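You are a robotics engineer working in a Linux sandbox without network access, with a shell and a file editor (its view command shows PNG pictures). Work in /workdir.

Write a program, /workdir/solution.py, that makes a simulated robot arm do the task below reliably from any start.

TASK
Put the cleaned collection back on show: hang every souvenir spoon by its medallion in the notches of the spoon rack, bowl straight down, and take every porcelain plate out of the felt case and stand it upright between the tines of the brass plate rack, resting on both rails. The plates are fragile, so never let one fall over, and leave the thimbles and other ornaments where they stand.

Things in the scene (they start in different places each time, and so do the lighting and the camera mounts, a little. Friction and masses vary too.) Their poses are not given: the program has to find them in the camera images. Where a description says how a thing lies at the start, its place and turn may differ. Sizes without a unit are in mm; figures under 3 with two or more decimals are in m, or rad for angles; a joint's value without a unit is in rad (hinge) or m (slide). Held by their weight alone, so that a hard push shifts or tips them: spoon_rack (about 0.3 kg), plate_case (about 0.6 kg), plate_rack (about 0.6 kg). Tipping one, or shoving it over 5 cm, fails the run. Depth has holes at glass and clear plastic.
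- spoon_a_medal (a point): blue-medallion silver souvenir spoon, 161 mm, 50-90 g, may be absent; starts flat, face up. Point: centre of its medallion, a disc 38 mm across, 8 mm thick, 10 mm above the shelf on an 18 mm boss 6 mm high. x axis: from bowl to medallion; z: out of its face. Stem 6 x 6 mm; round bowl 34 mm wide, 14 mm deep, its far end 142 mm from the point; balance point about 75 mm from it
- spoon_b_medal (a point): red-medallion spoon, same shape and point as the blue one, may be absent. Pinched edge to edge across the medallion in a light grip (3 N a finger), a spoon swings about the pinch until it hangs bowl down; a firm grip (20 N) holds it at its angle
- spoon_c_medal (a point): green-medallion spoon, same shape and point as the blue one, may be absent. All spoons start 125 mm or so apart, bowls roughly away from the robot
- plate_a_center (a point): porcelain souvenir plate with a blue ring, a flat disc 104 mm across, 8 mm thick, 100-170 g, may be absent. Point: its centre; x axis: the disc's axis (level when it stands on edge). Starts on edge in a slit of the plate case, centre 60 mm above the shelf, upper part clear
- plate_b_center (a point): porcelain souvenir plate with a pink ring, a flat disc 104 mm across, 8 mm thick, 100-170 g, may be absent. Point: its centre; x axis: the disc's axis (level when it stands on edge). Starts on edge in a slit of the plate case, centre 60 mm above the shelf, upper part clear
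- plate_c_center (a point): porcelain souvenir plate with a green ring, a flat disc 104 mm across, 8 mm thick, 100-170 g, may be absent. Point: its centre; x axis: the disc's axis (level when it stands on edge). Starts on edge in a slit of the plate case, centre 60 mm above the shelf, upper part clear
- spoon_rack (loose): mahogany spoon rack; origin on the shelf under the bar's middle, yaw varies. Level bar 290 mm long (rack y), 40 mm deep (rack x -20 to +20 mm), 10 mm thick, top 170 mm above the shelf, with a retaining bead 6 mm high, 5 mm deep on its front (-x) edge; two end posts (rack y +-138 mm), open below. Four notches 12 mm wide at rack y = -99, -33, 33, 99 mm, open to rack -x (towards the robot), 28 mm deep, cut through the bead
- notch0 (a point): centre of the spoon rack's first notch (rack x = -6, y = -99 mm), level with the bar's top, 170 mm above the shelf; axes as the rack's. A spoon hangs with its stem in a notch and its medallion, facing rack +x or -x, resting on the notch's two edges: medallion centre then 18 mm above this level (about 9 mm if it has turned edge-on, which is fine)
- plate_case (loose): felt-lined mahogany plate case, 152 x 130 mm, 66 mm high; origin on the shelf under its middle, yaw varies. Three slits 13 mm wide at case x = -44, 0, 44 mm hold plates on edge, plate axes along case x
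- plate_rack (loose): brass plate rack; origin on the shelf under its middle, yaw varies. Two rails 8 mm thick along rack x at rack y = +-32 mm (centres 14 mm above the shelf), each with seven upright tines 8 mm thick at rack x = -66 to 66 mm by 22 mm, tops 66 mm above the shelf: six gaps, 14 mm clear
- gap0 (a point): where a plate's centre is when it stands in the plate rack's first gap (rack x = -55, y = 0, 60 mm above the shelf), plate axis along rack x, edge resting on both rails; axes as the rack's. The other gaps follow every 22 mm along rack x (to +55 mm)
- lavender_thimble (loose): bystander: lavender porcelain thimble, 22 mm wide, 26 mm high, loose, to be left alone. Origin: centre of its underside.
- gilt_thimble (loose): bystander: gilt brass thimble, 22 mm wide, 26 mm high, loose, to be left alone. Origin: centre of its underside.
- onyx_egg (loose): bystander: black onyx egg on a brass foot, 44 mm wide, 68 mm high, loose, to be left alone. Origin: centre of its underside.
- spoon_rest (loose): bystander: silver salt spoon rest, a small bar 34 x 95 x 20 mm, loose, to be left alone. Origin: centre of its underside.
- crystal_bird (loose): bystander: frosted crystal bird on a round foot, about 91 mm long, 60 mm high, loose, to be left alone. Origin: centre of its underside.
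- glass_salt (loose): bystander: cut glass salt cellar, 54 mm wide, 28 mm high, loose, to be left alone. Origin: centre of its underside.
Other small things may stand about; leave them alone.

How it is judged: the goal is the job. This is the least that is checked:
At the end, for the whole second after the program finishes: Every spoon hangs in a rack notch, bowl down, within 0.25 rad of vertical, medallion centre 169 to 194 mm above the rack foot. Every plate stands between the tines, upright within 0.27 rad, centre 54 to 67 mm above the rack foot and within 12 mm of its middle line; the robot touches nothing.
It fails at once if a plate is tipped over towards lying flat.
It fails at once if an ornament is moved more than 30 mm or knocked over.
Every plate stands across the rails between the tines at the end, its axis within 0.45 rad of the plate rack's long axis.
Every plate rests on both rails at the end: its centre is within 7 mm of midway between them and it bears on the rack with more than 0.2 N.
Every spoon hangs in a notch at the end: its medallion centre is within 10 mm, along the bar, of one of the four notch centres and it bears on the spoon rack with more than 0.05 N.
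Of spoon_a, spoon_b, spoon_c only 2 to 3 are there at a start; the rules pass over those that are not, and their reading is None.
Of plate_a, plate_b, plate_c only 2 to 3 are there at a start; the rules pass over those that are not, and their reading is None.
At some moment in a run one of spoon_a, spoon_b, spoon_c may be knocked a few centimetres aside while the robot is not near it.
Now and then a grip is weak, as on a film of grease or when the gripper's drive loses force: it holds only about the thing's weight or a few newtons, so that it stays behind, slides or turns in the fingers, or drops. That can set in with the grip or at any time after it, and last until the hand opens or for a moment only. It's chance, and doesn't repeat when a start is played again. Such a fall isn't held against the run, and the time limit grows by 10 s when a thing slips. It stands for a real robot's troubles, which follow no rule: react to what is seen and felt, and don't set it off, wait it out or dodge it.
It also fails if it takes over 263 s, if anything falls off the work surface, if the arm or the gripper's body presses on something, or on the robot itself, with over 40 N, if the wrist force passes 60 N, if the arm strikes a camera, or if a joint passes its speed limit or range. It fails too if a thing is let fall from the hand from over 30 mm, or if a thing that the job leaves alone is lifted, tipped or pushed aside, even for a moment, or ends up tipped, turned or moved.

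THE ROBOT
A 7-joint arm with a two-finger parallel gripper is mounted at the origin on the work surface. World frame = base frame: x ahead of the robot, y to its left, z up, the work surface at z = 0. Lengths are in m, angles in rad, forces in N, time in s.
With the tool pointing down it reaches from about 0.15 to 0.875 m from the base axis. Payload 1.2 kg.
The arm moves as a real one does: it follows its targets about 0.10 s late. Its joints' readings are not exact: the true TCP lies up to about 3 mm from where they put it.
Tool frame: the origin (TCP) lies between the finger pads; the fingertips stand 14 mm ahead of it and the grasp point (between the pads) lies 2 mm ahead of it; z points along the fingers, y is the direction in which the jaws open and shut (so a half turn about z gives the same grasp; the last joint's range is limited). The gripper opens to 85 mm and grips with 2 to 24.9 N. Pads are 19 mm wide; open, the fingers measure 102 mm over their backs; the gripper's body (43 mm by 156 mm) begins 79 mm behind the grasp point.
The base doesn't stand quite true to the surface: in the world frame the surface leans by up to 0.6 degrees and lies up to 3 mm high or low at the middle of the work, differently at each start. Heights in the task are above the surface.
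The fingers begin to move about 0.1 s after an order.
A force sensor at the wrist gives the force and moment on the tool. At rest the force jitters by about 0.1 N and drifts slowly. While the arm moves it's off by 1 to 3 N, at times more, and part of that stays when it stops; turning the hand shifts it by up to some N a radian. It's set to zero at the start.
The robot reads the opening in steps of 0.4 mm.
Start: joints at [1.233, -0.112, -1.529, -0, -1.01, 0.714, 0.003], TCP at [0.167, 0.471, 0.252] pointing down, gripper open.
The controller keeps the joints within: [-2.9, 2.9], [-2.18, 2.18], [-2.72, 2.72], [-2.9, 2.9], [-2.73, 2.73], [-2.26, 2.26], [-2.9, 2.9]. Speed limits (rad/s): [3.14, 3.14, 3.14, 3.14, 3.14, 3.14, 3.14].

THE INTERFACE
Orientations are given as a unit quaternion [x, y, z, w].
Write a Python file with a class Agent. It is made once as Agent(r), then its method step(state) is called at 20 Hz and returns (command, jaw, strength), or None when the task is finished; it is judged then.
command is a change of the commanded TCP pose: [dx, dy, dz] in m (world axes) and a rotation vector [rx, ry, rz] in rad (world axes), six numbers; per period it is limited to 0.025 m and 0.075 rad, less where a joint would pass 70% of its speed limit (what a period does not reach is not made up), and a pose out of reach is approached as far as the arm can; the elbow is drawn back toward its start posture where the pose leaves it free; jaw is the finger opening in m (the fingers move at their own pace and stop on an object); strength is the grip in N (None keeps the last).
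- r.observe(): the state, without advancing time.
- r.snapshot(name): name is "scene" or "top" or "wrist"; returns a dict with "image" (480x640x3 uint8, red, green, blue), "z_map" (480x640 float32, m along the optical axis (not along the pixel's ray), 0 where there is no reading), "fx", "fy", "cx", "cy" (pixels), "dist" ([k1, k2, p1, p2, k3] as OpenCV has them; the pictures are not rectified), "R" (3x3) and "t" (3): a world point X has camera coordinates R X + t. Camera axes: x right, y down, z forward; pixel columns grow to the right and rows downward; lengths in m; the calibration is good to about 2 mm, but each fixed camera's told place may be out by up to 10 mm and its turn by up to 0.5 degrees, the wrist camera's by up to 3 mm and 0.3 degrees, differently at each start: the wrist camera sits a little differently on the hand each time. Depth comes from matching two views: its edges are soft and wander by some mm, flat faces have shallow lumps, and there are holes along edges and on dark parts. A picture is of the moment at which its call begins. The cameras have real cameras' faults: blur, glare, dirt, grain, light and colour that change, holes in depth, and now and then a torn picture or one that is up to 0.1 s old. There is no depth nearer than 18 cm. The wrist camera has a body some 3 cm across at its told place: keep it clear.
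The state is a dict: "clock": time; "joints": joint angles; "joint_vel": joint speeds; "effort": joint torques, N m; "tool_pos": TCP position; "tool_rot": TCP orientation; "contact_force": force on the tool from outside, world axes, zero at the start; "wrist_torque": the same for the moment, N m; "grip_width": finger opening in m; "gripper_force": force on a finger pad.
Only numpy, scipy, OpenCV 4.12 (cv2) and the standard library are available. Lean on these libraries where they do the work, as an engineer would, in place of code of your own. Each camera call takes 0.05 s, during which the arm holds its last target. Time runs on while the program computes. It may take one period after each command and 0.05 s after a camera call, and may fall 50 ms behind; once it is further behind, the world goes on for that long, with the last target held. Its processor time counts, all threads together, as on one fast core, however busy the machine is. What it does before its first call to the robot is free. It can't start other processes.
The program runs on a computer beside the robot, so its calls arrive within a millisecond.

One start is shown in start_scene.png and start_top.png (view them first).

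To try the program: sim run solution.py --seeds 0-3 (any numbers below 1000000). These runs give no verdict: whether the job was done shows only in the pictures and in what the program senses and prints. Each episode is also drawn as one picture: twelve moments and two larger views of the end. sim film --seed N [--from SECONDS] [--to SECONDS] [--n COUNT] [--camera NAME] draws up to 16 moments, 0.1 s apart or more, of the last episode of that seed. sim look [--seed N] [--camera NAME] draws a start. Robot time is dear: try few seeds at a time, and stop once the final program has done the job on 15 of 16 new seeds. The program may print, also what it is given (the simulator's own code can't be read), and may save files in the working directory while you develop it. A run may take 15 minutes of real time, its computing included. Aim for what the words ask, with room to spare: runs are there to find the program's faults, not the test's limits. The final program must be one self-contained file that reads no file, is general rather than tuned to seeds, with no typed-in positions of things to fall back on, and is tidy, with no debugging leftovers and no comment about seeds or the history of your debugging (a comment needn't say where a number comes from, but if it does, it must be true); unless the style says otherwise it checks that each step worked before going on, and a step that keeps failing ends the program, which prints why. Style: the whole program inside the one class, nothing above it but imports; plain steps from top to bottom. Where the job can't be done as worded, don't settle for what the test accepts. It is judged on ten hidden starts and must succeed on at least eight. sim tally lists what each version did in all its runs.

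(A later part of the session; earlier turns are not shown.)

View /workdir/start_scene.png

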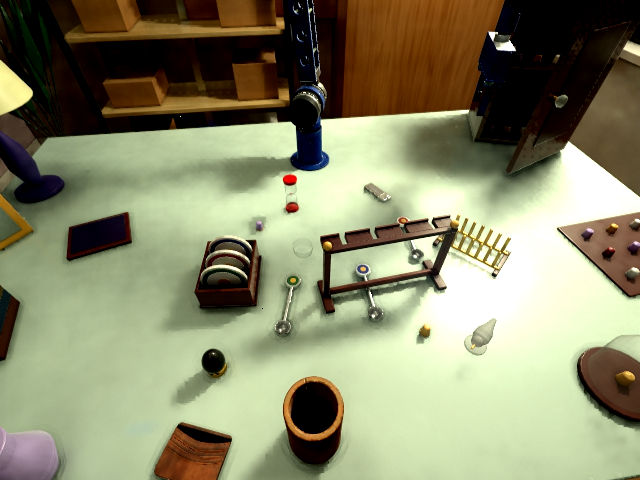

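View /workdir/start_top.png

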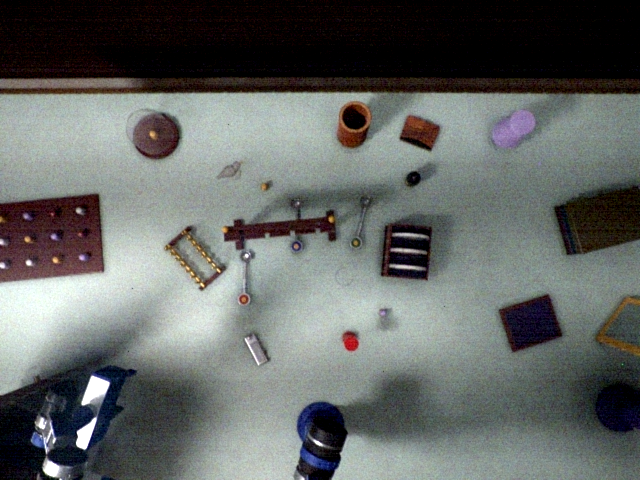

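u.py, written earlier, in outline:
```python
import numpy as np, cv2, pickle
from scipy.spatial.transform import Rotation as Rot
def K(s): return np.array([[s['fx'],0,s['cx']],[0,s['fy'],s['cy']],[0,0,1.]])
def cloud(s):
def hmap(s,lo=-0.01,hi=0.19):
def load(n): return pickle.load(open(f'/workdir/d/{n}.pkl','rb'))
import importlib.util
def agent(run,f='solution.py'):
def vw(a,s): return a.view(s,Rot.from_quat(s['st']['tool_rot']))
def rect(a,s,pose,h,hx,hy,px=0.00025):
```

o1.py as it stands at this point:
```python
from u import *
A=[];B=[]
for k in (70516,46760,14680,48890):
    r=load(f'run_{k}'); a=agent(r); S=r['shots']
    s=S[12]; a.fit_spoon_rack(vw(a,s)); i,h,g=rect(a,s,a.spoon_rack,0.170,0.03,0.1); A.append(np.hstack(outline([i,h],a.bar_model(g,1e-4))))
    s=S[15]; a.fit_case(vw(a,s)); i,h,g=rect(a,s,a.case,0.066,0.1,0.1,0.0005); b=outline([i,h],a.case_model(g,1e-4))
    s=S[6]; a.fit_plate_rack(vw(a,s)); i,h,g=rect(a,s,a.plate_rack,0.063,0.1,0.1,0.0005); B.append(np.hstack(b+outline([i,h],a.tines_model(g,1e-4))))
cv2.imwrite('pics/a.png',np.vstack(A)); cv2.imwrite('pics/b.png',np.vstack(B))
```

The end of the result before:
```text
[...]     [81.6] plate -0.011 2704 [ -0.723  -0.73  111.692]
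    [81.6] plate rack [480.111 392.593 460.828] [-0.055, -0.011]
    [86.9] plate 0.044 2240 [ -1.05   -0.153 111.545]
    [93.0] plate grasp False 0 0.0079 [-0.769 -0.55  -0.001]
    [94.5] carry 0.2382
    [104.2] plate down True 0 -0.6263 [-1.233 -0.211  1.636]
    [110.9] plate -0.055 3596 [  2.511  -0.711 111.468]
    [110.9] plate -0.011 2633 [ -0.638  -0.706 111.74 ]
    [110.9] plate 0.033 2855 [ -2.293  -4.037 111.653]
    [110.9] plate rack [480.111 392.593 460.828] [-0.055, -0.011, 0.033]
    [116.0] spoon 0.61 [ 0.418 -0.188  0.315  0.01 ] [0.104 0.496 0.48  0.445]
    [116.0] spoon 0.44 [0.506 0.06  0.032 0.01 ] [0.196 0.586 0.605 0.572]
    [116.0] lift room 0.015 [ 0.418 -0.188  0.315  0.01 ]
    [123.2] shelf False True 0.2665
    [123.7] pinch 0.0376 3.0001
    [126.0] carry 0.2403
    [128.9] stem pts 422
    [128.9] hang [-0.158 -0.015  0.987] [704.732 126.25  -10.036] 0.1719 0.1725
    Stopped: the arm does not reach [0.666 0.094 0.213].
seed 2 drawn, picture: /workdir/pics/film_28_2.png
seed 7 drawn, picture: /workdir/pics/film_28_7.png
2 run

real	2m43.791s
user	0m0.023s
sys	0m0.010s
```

```bash
cd /workdir; cat > lg.py <<'E'
from u import *
import sys
r=load('run_'+sys.argv[1]); t0,t1=float(sys.argv[2]),float(sys.argv[3]); n=int(sys.argv[4]) if len(sys.argv)>4 else 1
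for st,p,j,f in [l for l in r['log'] if t0<=l[0]['clock']<=t1][::n]:
    print(f"{st['clock']:.2f}",np.round(p*1e3,1),np.round(st['tool_pos']*1e3,1),f"v{abs(st['joint_vel']).max():.3f}",np.round(st['contact_force'],1),np.round(st['wrist_torque'],2),f"w{st['grip_width']*1e3:.1f} g{st['gripper_force']:.1f}/{f}")
E
python3 lg.py 48890 128.2 133 2; python3 lg.py 22670 24.5 29 2
```

View /workdir/pics/film_28_2.png

```text
128.20 [637.5  93.6 240.3] [636.7  94.2 240.6] v0.067 [-0.5  0.2 -1.1] [ 0.01 -0.02  0.01] w37.2 g20.0/20.0
128.30 [637.5  93.6 240.3] [637.2  94.5 240.6] v0.013 [ 0.  -0.8 -1.2] [-0.03  0.01  0.  ] w37.2 g20.0/20.0
128.40 [637.5  93.6 240.3] [637.4  94.6 240.7] v0.007 [-0.1 -0.7 -0.9] [-0.02  0.02  0.  ] w37.2 g20.0/20.0
128.50 [637.5  94.1 240.5] [637.5  94.6 240.6] v0.007 [-0.2 -0.6 -1.1] [-0.02  0.01  0.01] w37.2 g20.0/20.0
128.60 [637.5  93.6 240.3] [637.5  94.5 240.4] v0.016 [-0.4 -0.5 -1.1] [-0.02  0.01  0.  ] w37.2 g20.0/20.0
128.70 [637.5  93.6 240.3] [637.6  93.8 240.2] v0.008 [-0.2 -0.6 -1. ] [-0.03  0.01  0.  ] w37.2 g20.0/20.0
128.80 [637.5  93.6 240.3] [637.7  93.5 240.1] v0.002 [-0.2 -0.8 -1.1] [-0.02  0.01  0.01] w37.2 g20.0/20.0
128.90 [637.5  93.6 240.3] [637.7  93.4 240.1] v0.004 [-0.1 -0.7 -1.2] [-0.02  0.01  0.01] w37.2 g20.0/20.0
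129.15 [639.9  93.3 237.9] [637.7  93.2 240.1] v0.016 [ 0.  -0.8 -0.8] [-0.03  0.01  0.01] w37.2 g20.0/20.0
129.25 [645.2  93.4 232.7] [637.2  92.7 239.4] v0.177 [-1.6 -0.5 -0.7] [-0.04  0.07  0.01] w37.2 g20.0/20.0
129.35 [652.2  93.4 225.9] [642.6  93.1 235.7] v0.391 [-0.7  0.1  0.1] [-0.03  0.    0.  ] w37.2 g20.0/20.0
129.45 [659.   93.5 219.2] [650.2  93.3 229.2] v0.502 [ 0.  -0.1 -0.4] [-0.02 -0.05  0.  ] w37.2 g20.0/20.0
129.55 [663.9  93.5 214.3] [657.   93.1 221.8] v0.491 [-0.1 -0.7 -0.8] [-0.03 -0.06 -0.  ] w37.2 g20.0/20.0
129.65 [665.5  93.5 212.8] [662.9  92.9 215.2] v0.353 [-0.4 -0.9  0.1] [-0.03 -0.1   0.  ] w37.2 g20.0/20.0
129.75 [665.5  93.5 212.8] [665.7  92.2 211.3] v0.115 [ 0.3 -0.6 -1.1] [-0.03 -0.12  0.01] w37.2 g20.0/20.0
129.85 [665.5  93.5 212.8] [666.   91.1 211.7] v0.026 [ 0.1 -0.7 -0.5] [-0.05 -0.09  0.  ] w37.2 g20.0/20.0
129.95 [665.5  93.5 212.8] [666.4  90.7 212.6] v0.009 [-0.1 -0.8 -1.3] [-0.04 -0.1   0.01] w37.2 g20.0/20.0
130.05 [665.8  92.2 212.7] [666.1  91.2 212.6] v0.013 [-0.2 -0.7 -1.2] [-0.04 -0.09  0.01] w37.2 g20.0/20.0
130.15 [665.5  93.5 212.8] [666.   92.4 212.7] v0.024 [ 0.5 -0.8 -1.5] [-0.04 -0.1   0.01] w37.2 g20.0/20.0
130.25 [665.5  93.5 212.8] [665.6  94.5 212.7] v0.037 [-0.  -0.5 -0.9] [-0.04 -0.1   0.01] w37.2 g20.0/20.0
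130.35 [665.5  93.5 212.8] [665.2  97.4 212.8] v0.047 [ 0.3 -0.4 -0.9] [-0.04 -0.09  0.01] w37.2 g20.0/20.0
130.45 [665.5  93.5 212.8] [665.2  98.2 212.8] v0.014 [-0.1 -0.9 -0.7] [-0.05 -0.1   0.01] w37.2 g20.0/20.0
130.55 [665.4  96.5 212.8] [665.3  97.6 212.8] v0.006 [ 0.1 -0.6 -1.3] [-0.05 -0.1  -0.  ] w37.2 g20.0/20.0
130.65 [665.5  93.5 212.8] [665.4  97.9 212.9] v0.015 [-0.3 -0.  -1.2] [ 0.02 -0.09  0.  ] w37.2 g20.0/20.0
130.75 [665.5  93.5 212.8] [665.7  94.6 213. ] v0.052 [ 0.6 -1.  -1.8] [-0.05 -0.1   0.01] w37.2 g20.0/20.0
130.85 [665.5  93.5 212.8] [665.9  91.3 213. ] v0.042 [-0.2 -0.8 -0.8] [-0.04 -0.09 -0.  ] w37.2 g20.0/20.0
130.95 [665.5  93.5 212.8] [665.8  89.1 212.9] v0.024 [-0.4 -1.  -1. ] [-0.05 -0.09  0.01] w37.2 g20.0/20.0
131.05 [665.7  89.3 212.9] [665.8  88.1 212.9] v0.010 [-0.3 -1.3 -1. ] [-0.09 -0.09  0.01] w37.2 g20.0/20.0
131.15 [665.5  93.4 212.8] [665.5  89.3 212.9] v0.024 [ 0.1 -0.9 -1.3] [-0.07 -0.09  0.01] w37.2 g20.0/20.0
131.25 [665.5  93.5 212.8] [665.3  92.5 212.9] v0.066 [-0.6 -1.  -0.9] [-0.01 -0.09  0.01] w37.2 g20.0/20.0
131.35 [665.5  93.5 212.8] [664.6  97.6 213. ] v0.081 [-0.5 -1.5 -0.8] [-0.03 -0.1   0.01] w37.2 g20.0/20.0
131.45 [665.5  93.5 212.8] [664.2 100.9 213. ] v0.061 [-0.2 -0.8 -1.1] [-0.03 -0.09  0.01] w37.2 g20.0/20.0
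131.55 [665.5  93.5 212.8] [664.4  99.5 213. ] v0.013 [-0.2 -1.1 -1.1] [-0.02 -0.1   0.01] w37.2 g20.0/20.0
24.54 [ 601.1 -303.1  249.9] [ 602.5 -302.7  249.9] v0.020 [-0.4 -0.2  0.5] [-0.02 -0.   -0.  ] w84.7 g0.0/20.0
24.74 [ 591.2 -305.3  249.9] [ 604.3 -299.2  250. ] v0.038 [-0.6 -0.2 -0.5] [-0.02  0.01 -0.01] w84.7 g0.0/20.0
24.84 [ 574.5 -309.   249.9] [ 601.2 -300.2  250.1] v0.231 [0.1 1.  0.1] [-0.03 -0.06 -0.  ] w76.4 g0.0/20.0
24.94 [ 554.3 -313.4  250. ] [ 586.2 -303.3  249.9] v0.375 [ 0.1  2.1 -1.2] [-0.01 -0.02 -0.  ] w64.2 g0.0/20.0
25.04 [ 533.9 -317.9  250. ] [ 567.3 -308.   250.4] v0.424 [-1.6  1.  -1. ] [-0.01  0.    0.  ] w51.1 g0.0/20.0
25.14 [ 516.6 -321.8  250. ] [ 546.7 -312.8  250.9] v0.403 [ 0.2  1.5 -1.2] [-0.03  0.01 -0.  ] w38.4 g0.0/20.0
25.24 [ 505.7 -324.2  250. ] [ 526.3 -316.9  251.2] v0.322 [ 0.1 -0.2 -0.5] [-0.01  0.05  0.  ] w29.3 g0.0/20.0
25.34 [ 503.6 -324.7  250. ] [ 511.1 -322.9  251.4] v0.194 [-1.8 -1.3 -1.5] [ 0.01  0.03 -0.  ] w28.1 g0.0/20.0
25.44 [ 503.6 -324.7  250. ] [ 504.6 -325.3  251.2] v0.095 [-1.3 -0.6 -0.3] [-0.07  0.06 -0.  ] w28.1 g0.0/20.0
25.54 [ 503.6 -324.7  250. ] [ 505.7 -322.3  250.5] v0.045 [-1.2 -0.6  0.2] [-0.05  0.02 -0.  ] w28.1 g0.0/20.0
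25.64 [ 503.6 -324.7  250. ] [ 507.1 -319.8  250.1] v0.015 [0.1 1.2 0.4] [ 0.05 -0.04 -0.  ] w28.1 g0.0/20.0
25.74 [ 505.7 -321.7  250. ] [ 506.4 -320.8  250.1] v0.014 [-0.6 -0.1  0.3] [-0.02  0.01 -0.  ] w28.1 g0.0/20.0
25.84 [ 503.6 -324.6  250. ] [ 506.1 -321.2  250. ] v0.009 [-0.5  0.  -0. ] [-0.02  0.01 -0.01] w28.1 g0.0/20.0
25.94 [ 503.6 -324.7  250. ] [ 504.6 -323.1  249.9] v0.064 [-0.9 -0.5 -0.1] [-0.03  0.02  0.  ] w28.1 g0.0/20.0
26.04 [ 503.6 -324.7  250. ] [ 502.5 -326.3  249.9] v0.051 [-1.   0.3  0.1] [-0.02  0.01 -0.01] w28.1 g0.0/20.0
26.14 [ 503.6 -324.7  250. ] [ 501.  -328.5  250. ] v0.039 [-1.  -0.3 -0.3] [-0.05  0.03 -0.01] w28.1 g0.0/20.0
26.24 [ 503.6 -324.7  250. ] [ 501.5 -327.7  250. ] v0.028 [-0.7 -0.  -0.1] [-0.02  0.01 -0.  ] w28.1 g0.0/20.0
26.34 [ 503.5 -324.8  250. ] [ 502.5 -326.2  250. ] v0.033 [-0.8 -0.2 -0.3] [-0.03  0.02 -0.01] w28.1 g0.0/20.0
26.44 [ 503.6 -324.7  250. ] [ 503.9 -324.   250. ] v0.032 [-0.2 -0.1  0.1] [-0.01  0.01 -0.  ] w28.1 g0.0/20.0
26.54 [ 503.6 -324.7  250. ] [ 504.4 -323.1  250. ] v0.002 [-0.7 -0.2 -0.2] [-0.01  0.01 -0.01] w28.1 g0.0/20.0
26.64 [ 503.6 -324.7  250. ] [ 504.5 -323.   250. ] v0.004 [-0.5 -0.3 -0.1] [-0.02  0.   -0.  ] w28.1 g0.0/20.0
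26.74 [ 503.6 -324.7  250. ] [ 504.5 -323.   250. ] v0.002 [-0.6 -0.4 -0.1] [-0.02  0.   -0.  ] w28.1 g0.0/20.0
26.84 [ 503.6 -324.7  250. ] [ 504.5 -322.9  249.9] v0.004 [-0.6 -0.4 -0.1] [-0.01  0.01 -0.01] w28.1 g0.0/20.0
26.94 [ 503.6 -324.7  250. ] [ 503.9 -323.8  249.9] v0.027 [-1.  -0.2 -0.5] [-0.02  0.   -0.01] w28.1 g0.0/20.0
27.04 [ 503.6 -324.7  250. ] [ 503.3 -324.9  249.9] v0.013 [-0.7  0.  -0.1] [-0.03  0.   -0.  ] w28.1 g0.0/20.0
27.14 [ 503.6 -324.7  250. ] [ 503.1 -325.1  249.9] v0.002 [-0.7 -0.1 -0.2] [-0.02  0.01 -0.  ] w28.1 g0.0/20.0
27.24 [ 503.2 -324.8  248.5] [ 503.2 -324.8  249.9] v0.006 [-0.4  0.2 -0.3] [-0.   -0.   -0.01] w28.1 g0.0/20.0
27.34 [ 503.2 -324.8  238.2] [ 503.4 -325.2  249.9] v0.035 [-1.   0.1  0. ] [-0.01  0.02  0.  ] w28.1 g0.0/20.0
27.44 [ 503.3 -324.8  220.8] [ 504.4 -325.9  245.3] v0.189 [-1.2 -0.2  0.1] [-0.03 -0.01 -0.01] w28.1 g0.0/20.0
27.54 [ 503.4 -324.8  199.3] [ 504.  -325.7  231.3] v0.307 [-0.7  0.2  0.2] [-0.02  0.02  0.  ] w28.1 g0.0/20.0
27.64 [ 503.5 -324.7  177. ] [ 503.8 -325.5  210.9] v0.353 [-0.7 -0.7 -0.9] [-0.02  0.02 -0.  ] w28.1 g0.0/20.0
27.74 [ 503.5 -324.7  157.1] [ 503.7 -325.4  188.5] v0.340 [-0.5  1.6  0.5] [-0.02  0.01 -0.  ] w28.1 g0.0/20.0
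27.84 [ 503.6 -324.7  142.8] [ 503.5 -325.3  167.1] v0.284 [-2.5 -0.6 -0.6] [-0.02 -0.   -0.01] w28.1 g0.0/20.0
27.94 [ 503.6 -324.7  137.2] [ 503.3 -325.2  149.7] v0.193 [-0.6  1.2 -1. ] [-0.03  0.01 -0.01] w28.1 g0.0/20.0
28.04 [ 503.6 -324.7  137.2] [ 503.  -325.1  139.6] v0.066 [-0.5 -0.7 -0.8] [-0.02  0.01 -0.  ] w28.1 g0.0/20.0
28.14 [ 503.6 -324.7  137.2] [ 503.5 -325.6  137.8] v0.016 [-0.6 -0.3 -0.1] [-0.02 -0.    0.  ] w28.1 g0.0/20.0
28.24 [ 503.6 -324.7  137.2] [ 503.8 -325.7  137.8] v0.020 [-0.3  0.1  0.1] [-0.02 -0.   -0.  ] w28.1 g0.0/20.0
28.34 [ 503.6 -324.7  137.2] [ 503.9 -325.8  137.8] v0.008 [-0.5 -0.1  0.2] [-0.03  0.01 -0.01] w28.1 g0.0/20.0
28.44 [ 503.6 -324.7  137.2] [ 503.9 -325.8  137.8] v0.003 [-0.6  0.1  0. ] [-0.02  0.    0.  ] w28.1 g0.0/20.0
28.54 [ 503.6 -324.7  137.2] [ 504.1 -325.4  137.8] v0.012 [-0.2  0.2  0.3] [-0.03  0.   -0.01] w28.1 g0.0/20.0
28.64 [ 503.6 -324.7  137.2] [ 503.8 -324.7  137.3] v0.004 [-0.2 -0.1  0. ] [-0.02  0.01 -0.  ] w28.1 g0.0/20.0
28.74 [ 503.6 -324.7  137.2] [ 503.7 -324.5  137. ] v0.002 [-0.2 -0.   0.2] [-0.02  0.01 -0.01] w28.1 g0.0/20.0
28.84 [ 503.7 -324.4  136.2] [ 503.7 -324.4  136.9] v0.006 [-0.2 -0.1  0.3] [-0.02  0.   -0.  ] w28.1 g0.0/20.0
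28.94 [ 503.7 -324.4  132.9] [ 503.7 -324.3  136.6] v0.018 [-0.4  0.1  0.3] [-0.03 -0.   -0.  ] w28.1 g0.0/20.0
```

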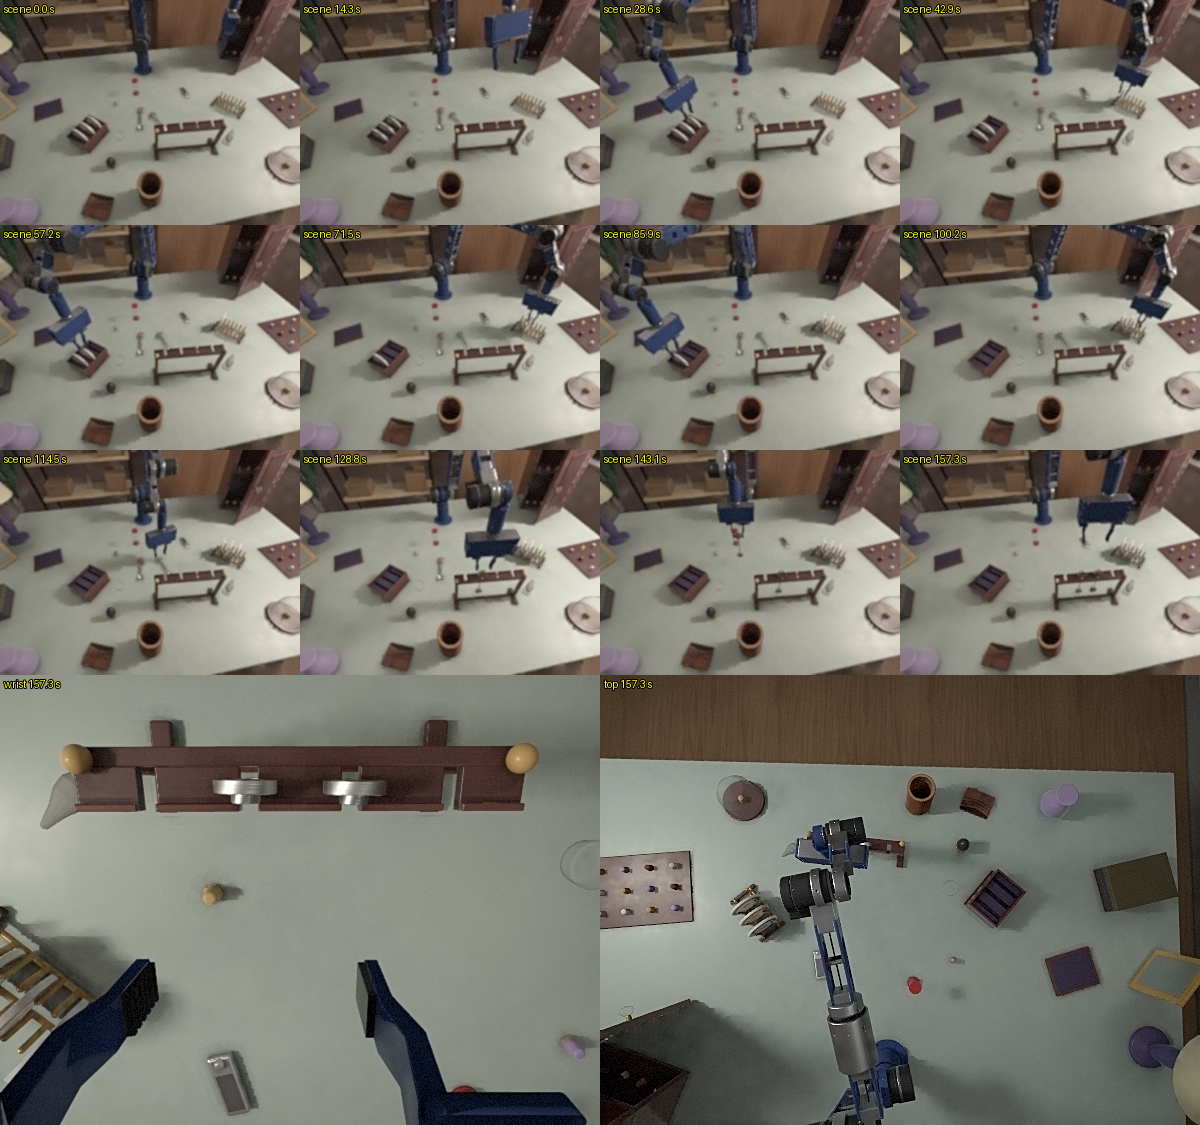

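```bash
cd /workdir; cat > pl.py <<'E'
from u import *
def plot(t,ys,lo,hi,W=1600,H=300,g=1):
    im=np.full((H,W,3),255,np.uint8); X=lambda t_:((t_-t[0])/(t[-1]-t[0])*W); Y=lambda y:(hi-y)/(hi-lo)*H
    for s in range(int(t[0])+1,int(t[-1])+1): cv2.line(im,(int(X(s)),0),(int(X(s)),H),(220,220,220)); cv2.putText(im,str(s),(int(X(s)),12),0,0.4,0)
    for y in np.arange(lo,hi,g): cv2.line(im,(0,int(Y(y))),(W,int(Y(y))),(220,220,220) if abs(y)>1e-9 else (120,120,120))
    for y,c in zip(ys,[(0,0,255),(0,150,0),(255,0,0),(0,0,0),(200,0,200)]): cv2.polylines(im,[np.c_[X(t),Y(y)].astype(np.int32)],False,c,1,cv2.LINE_AA)
    im[-1]=0
    return im
if __name__=='__main__':
  o=[]
  for k in ('sv1','sv9','sw0','sw5'):
    L=load(k)['log']; t=np.array([l[0]['clock'] for l in L]); P=np.array([l[0]['tool_pos'] for l in L]); C=np.array([l[1] for l in L])
    Cd=np.stack([np.interp(t-0.09,t,C[:,i]) for i in range(3)],1); E=(P-Cd)*1e3; E-=np.median(E,0)
    o.append(plot(t,[*E.T,np.linalg.norm(np.gradient(C,t,axis=0),axis=1)*20],-10,10))
  cv2.imwrite('pics/a.png',np.vstack(o))
E
python3 pl.py; python3 lg.py 48890 131.5 133.1 2 | cut -c1-60
```

View /workdir/pics/a.png

```text
131.50 [665.5  93.5 212.8] [664.3 100.1 213. ] v0.024 [-0.2 
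131.60 [664.5  99.2 213. ] [664.5  99.2 213. ] v0.011 [-0.2
```

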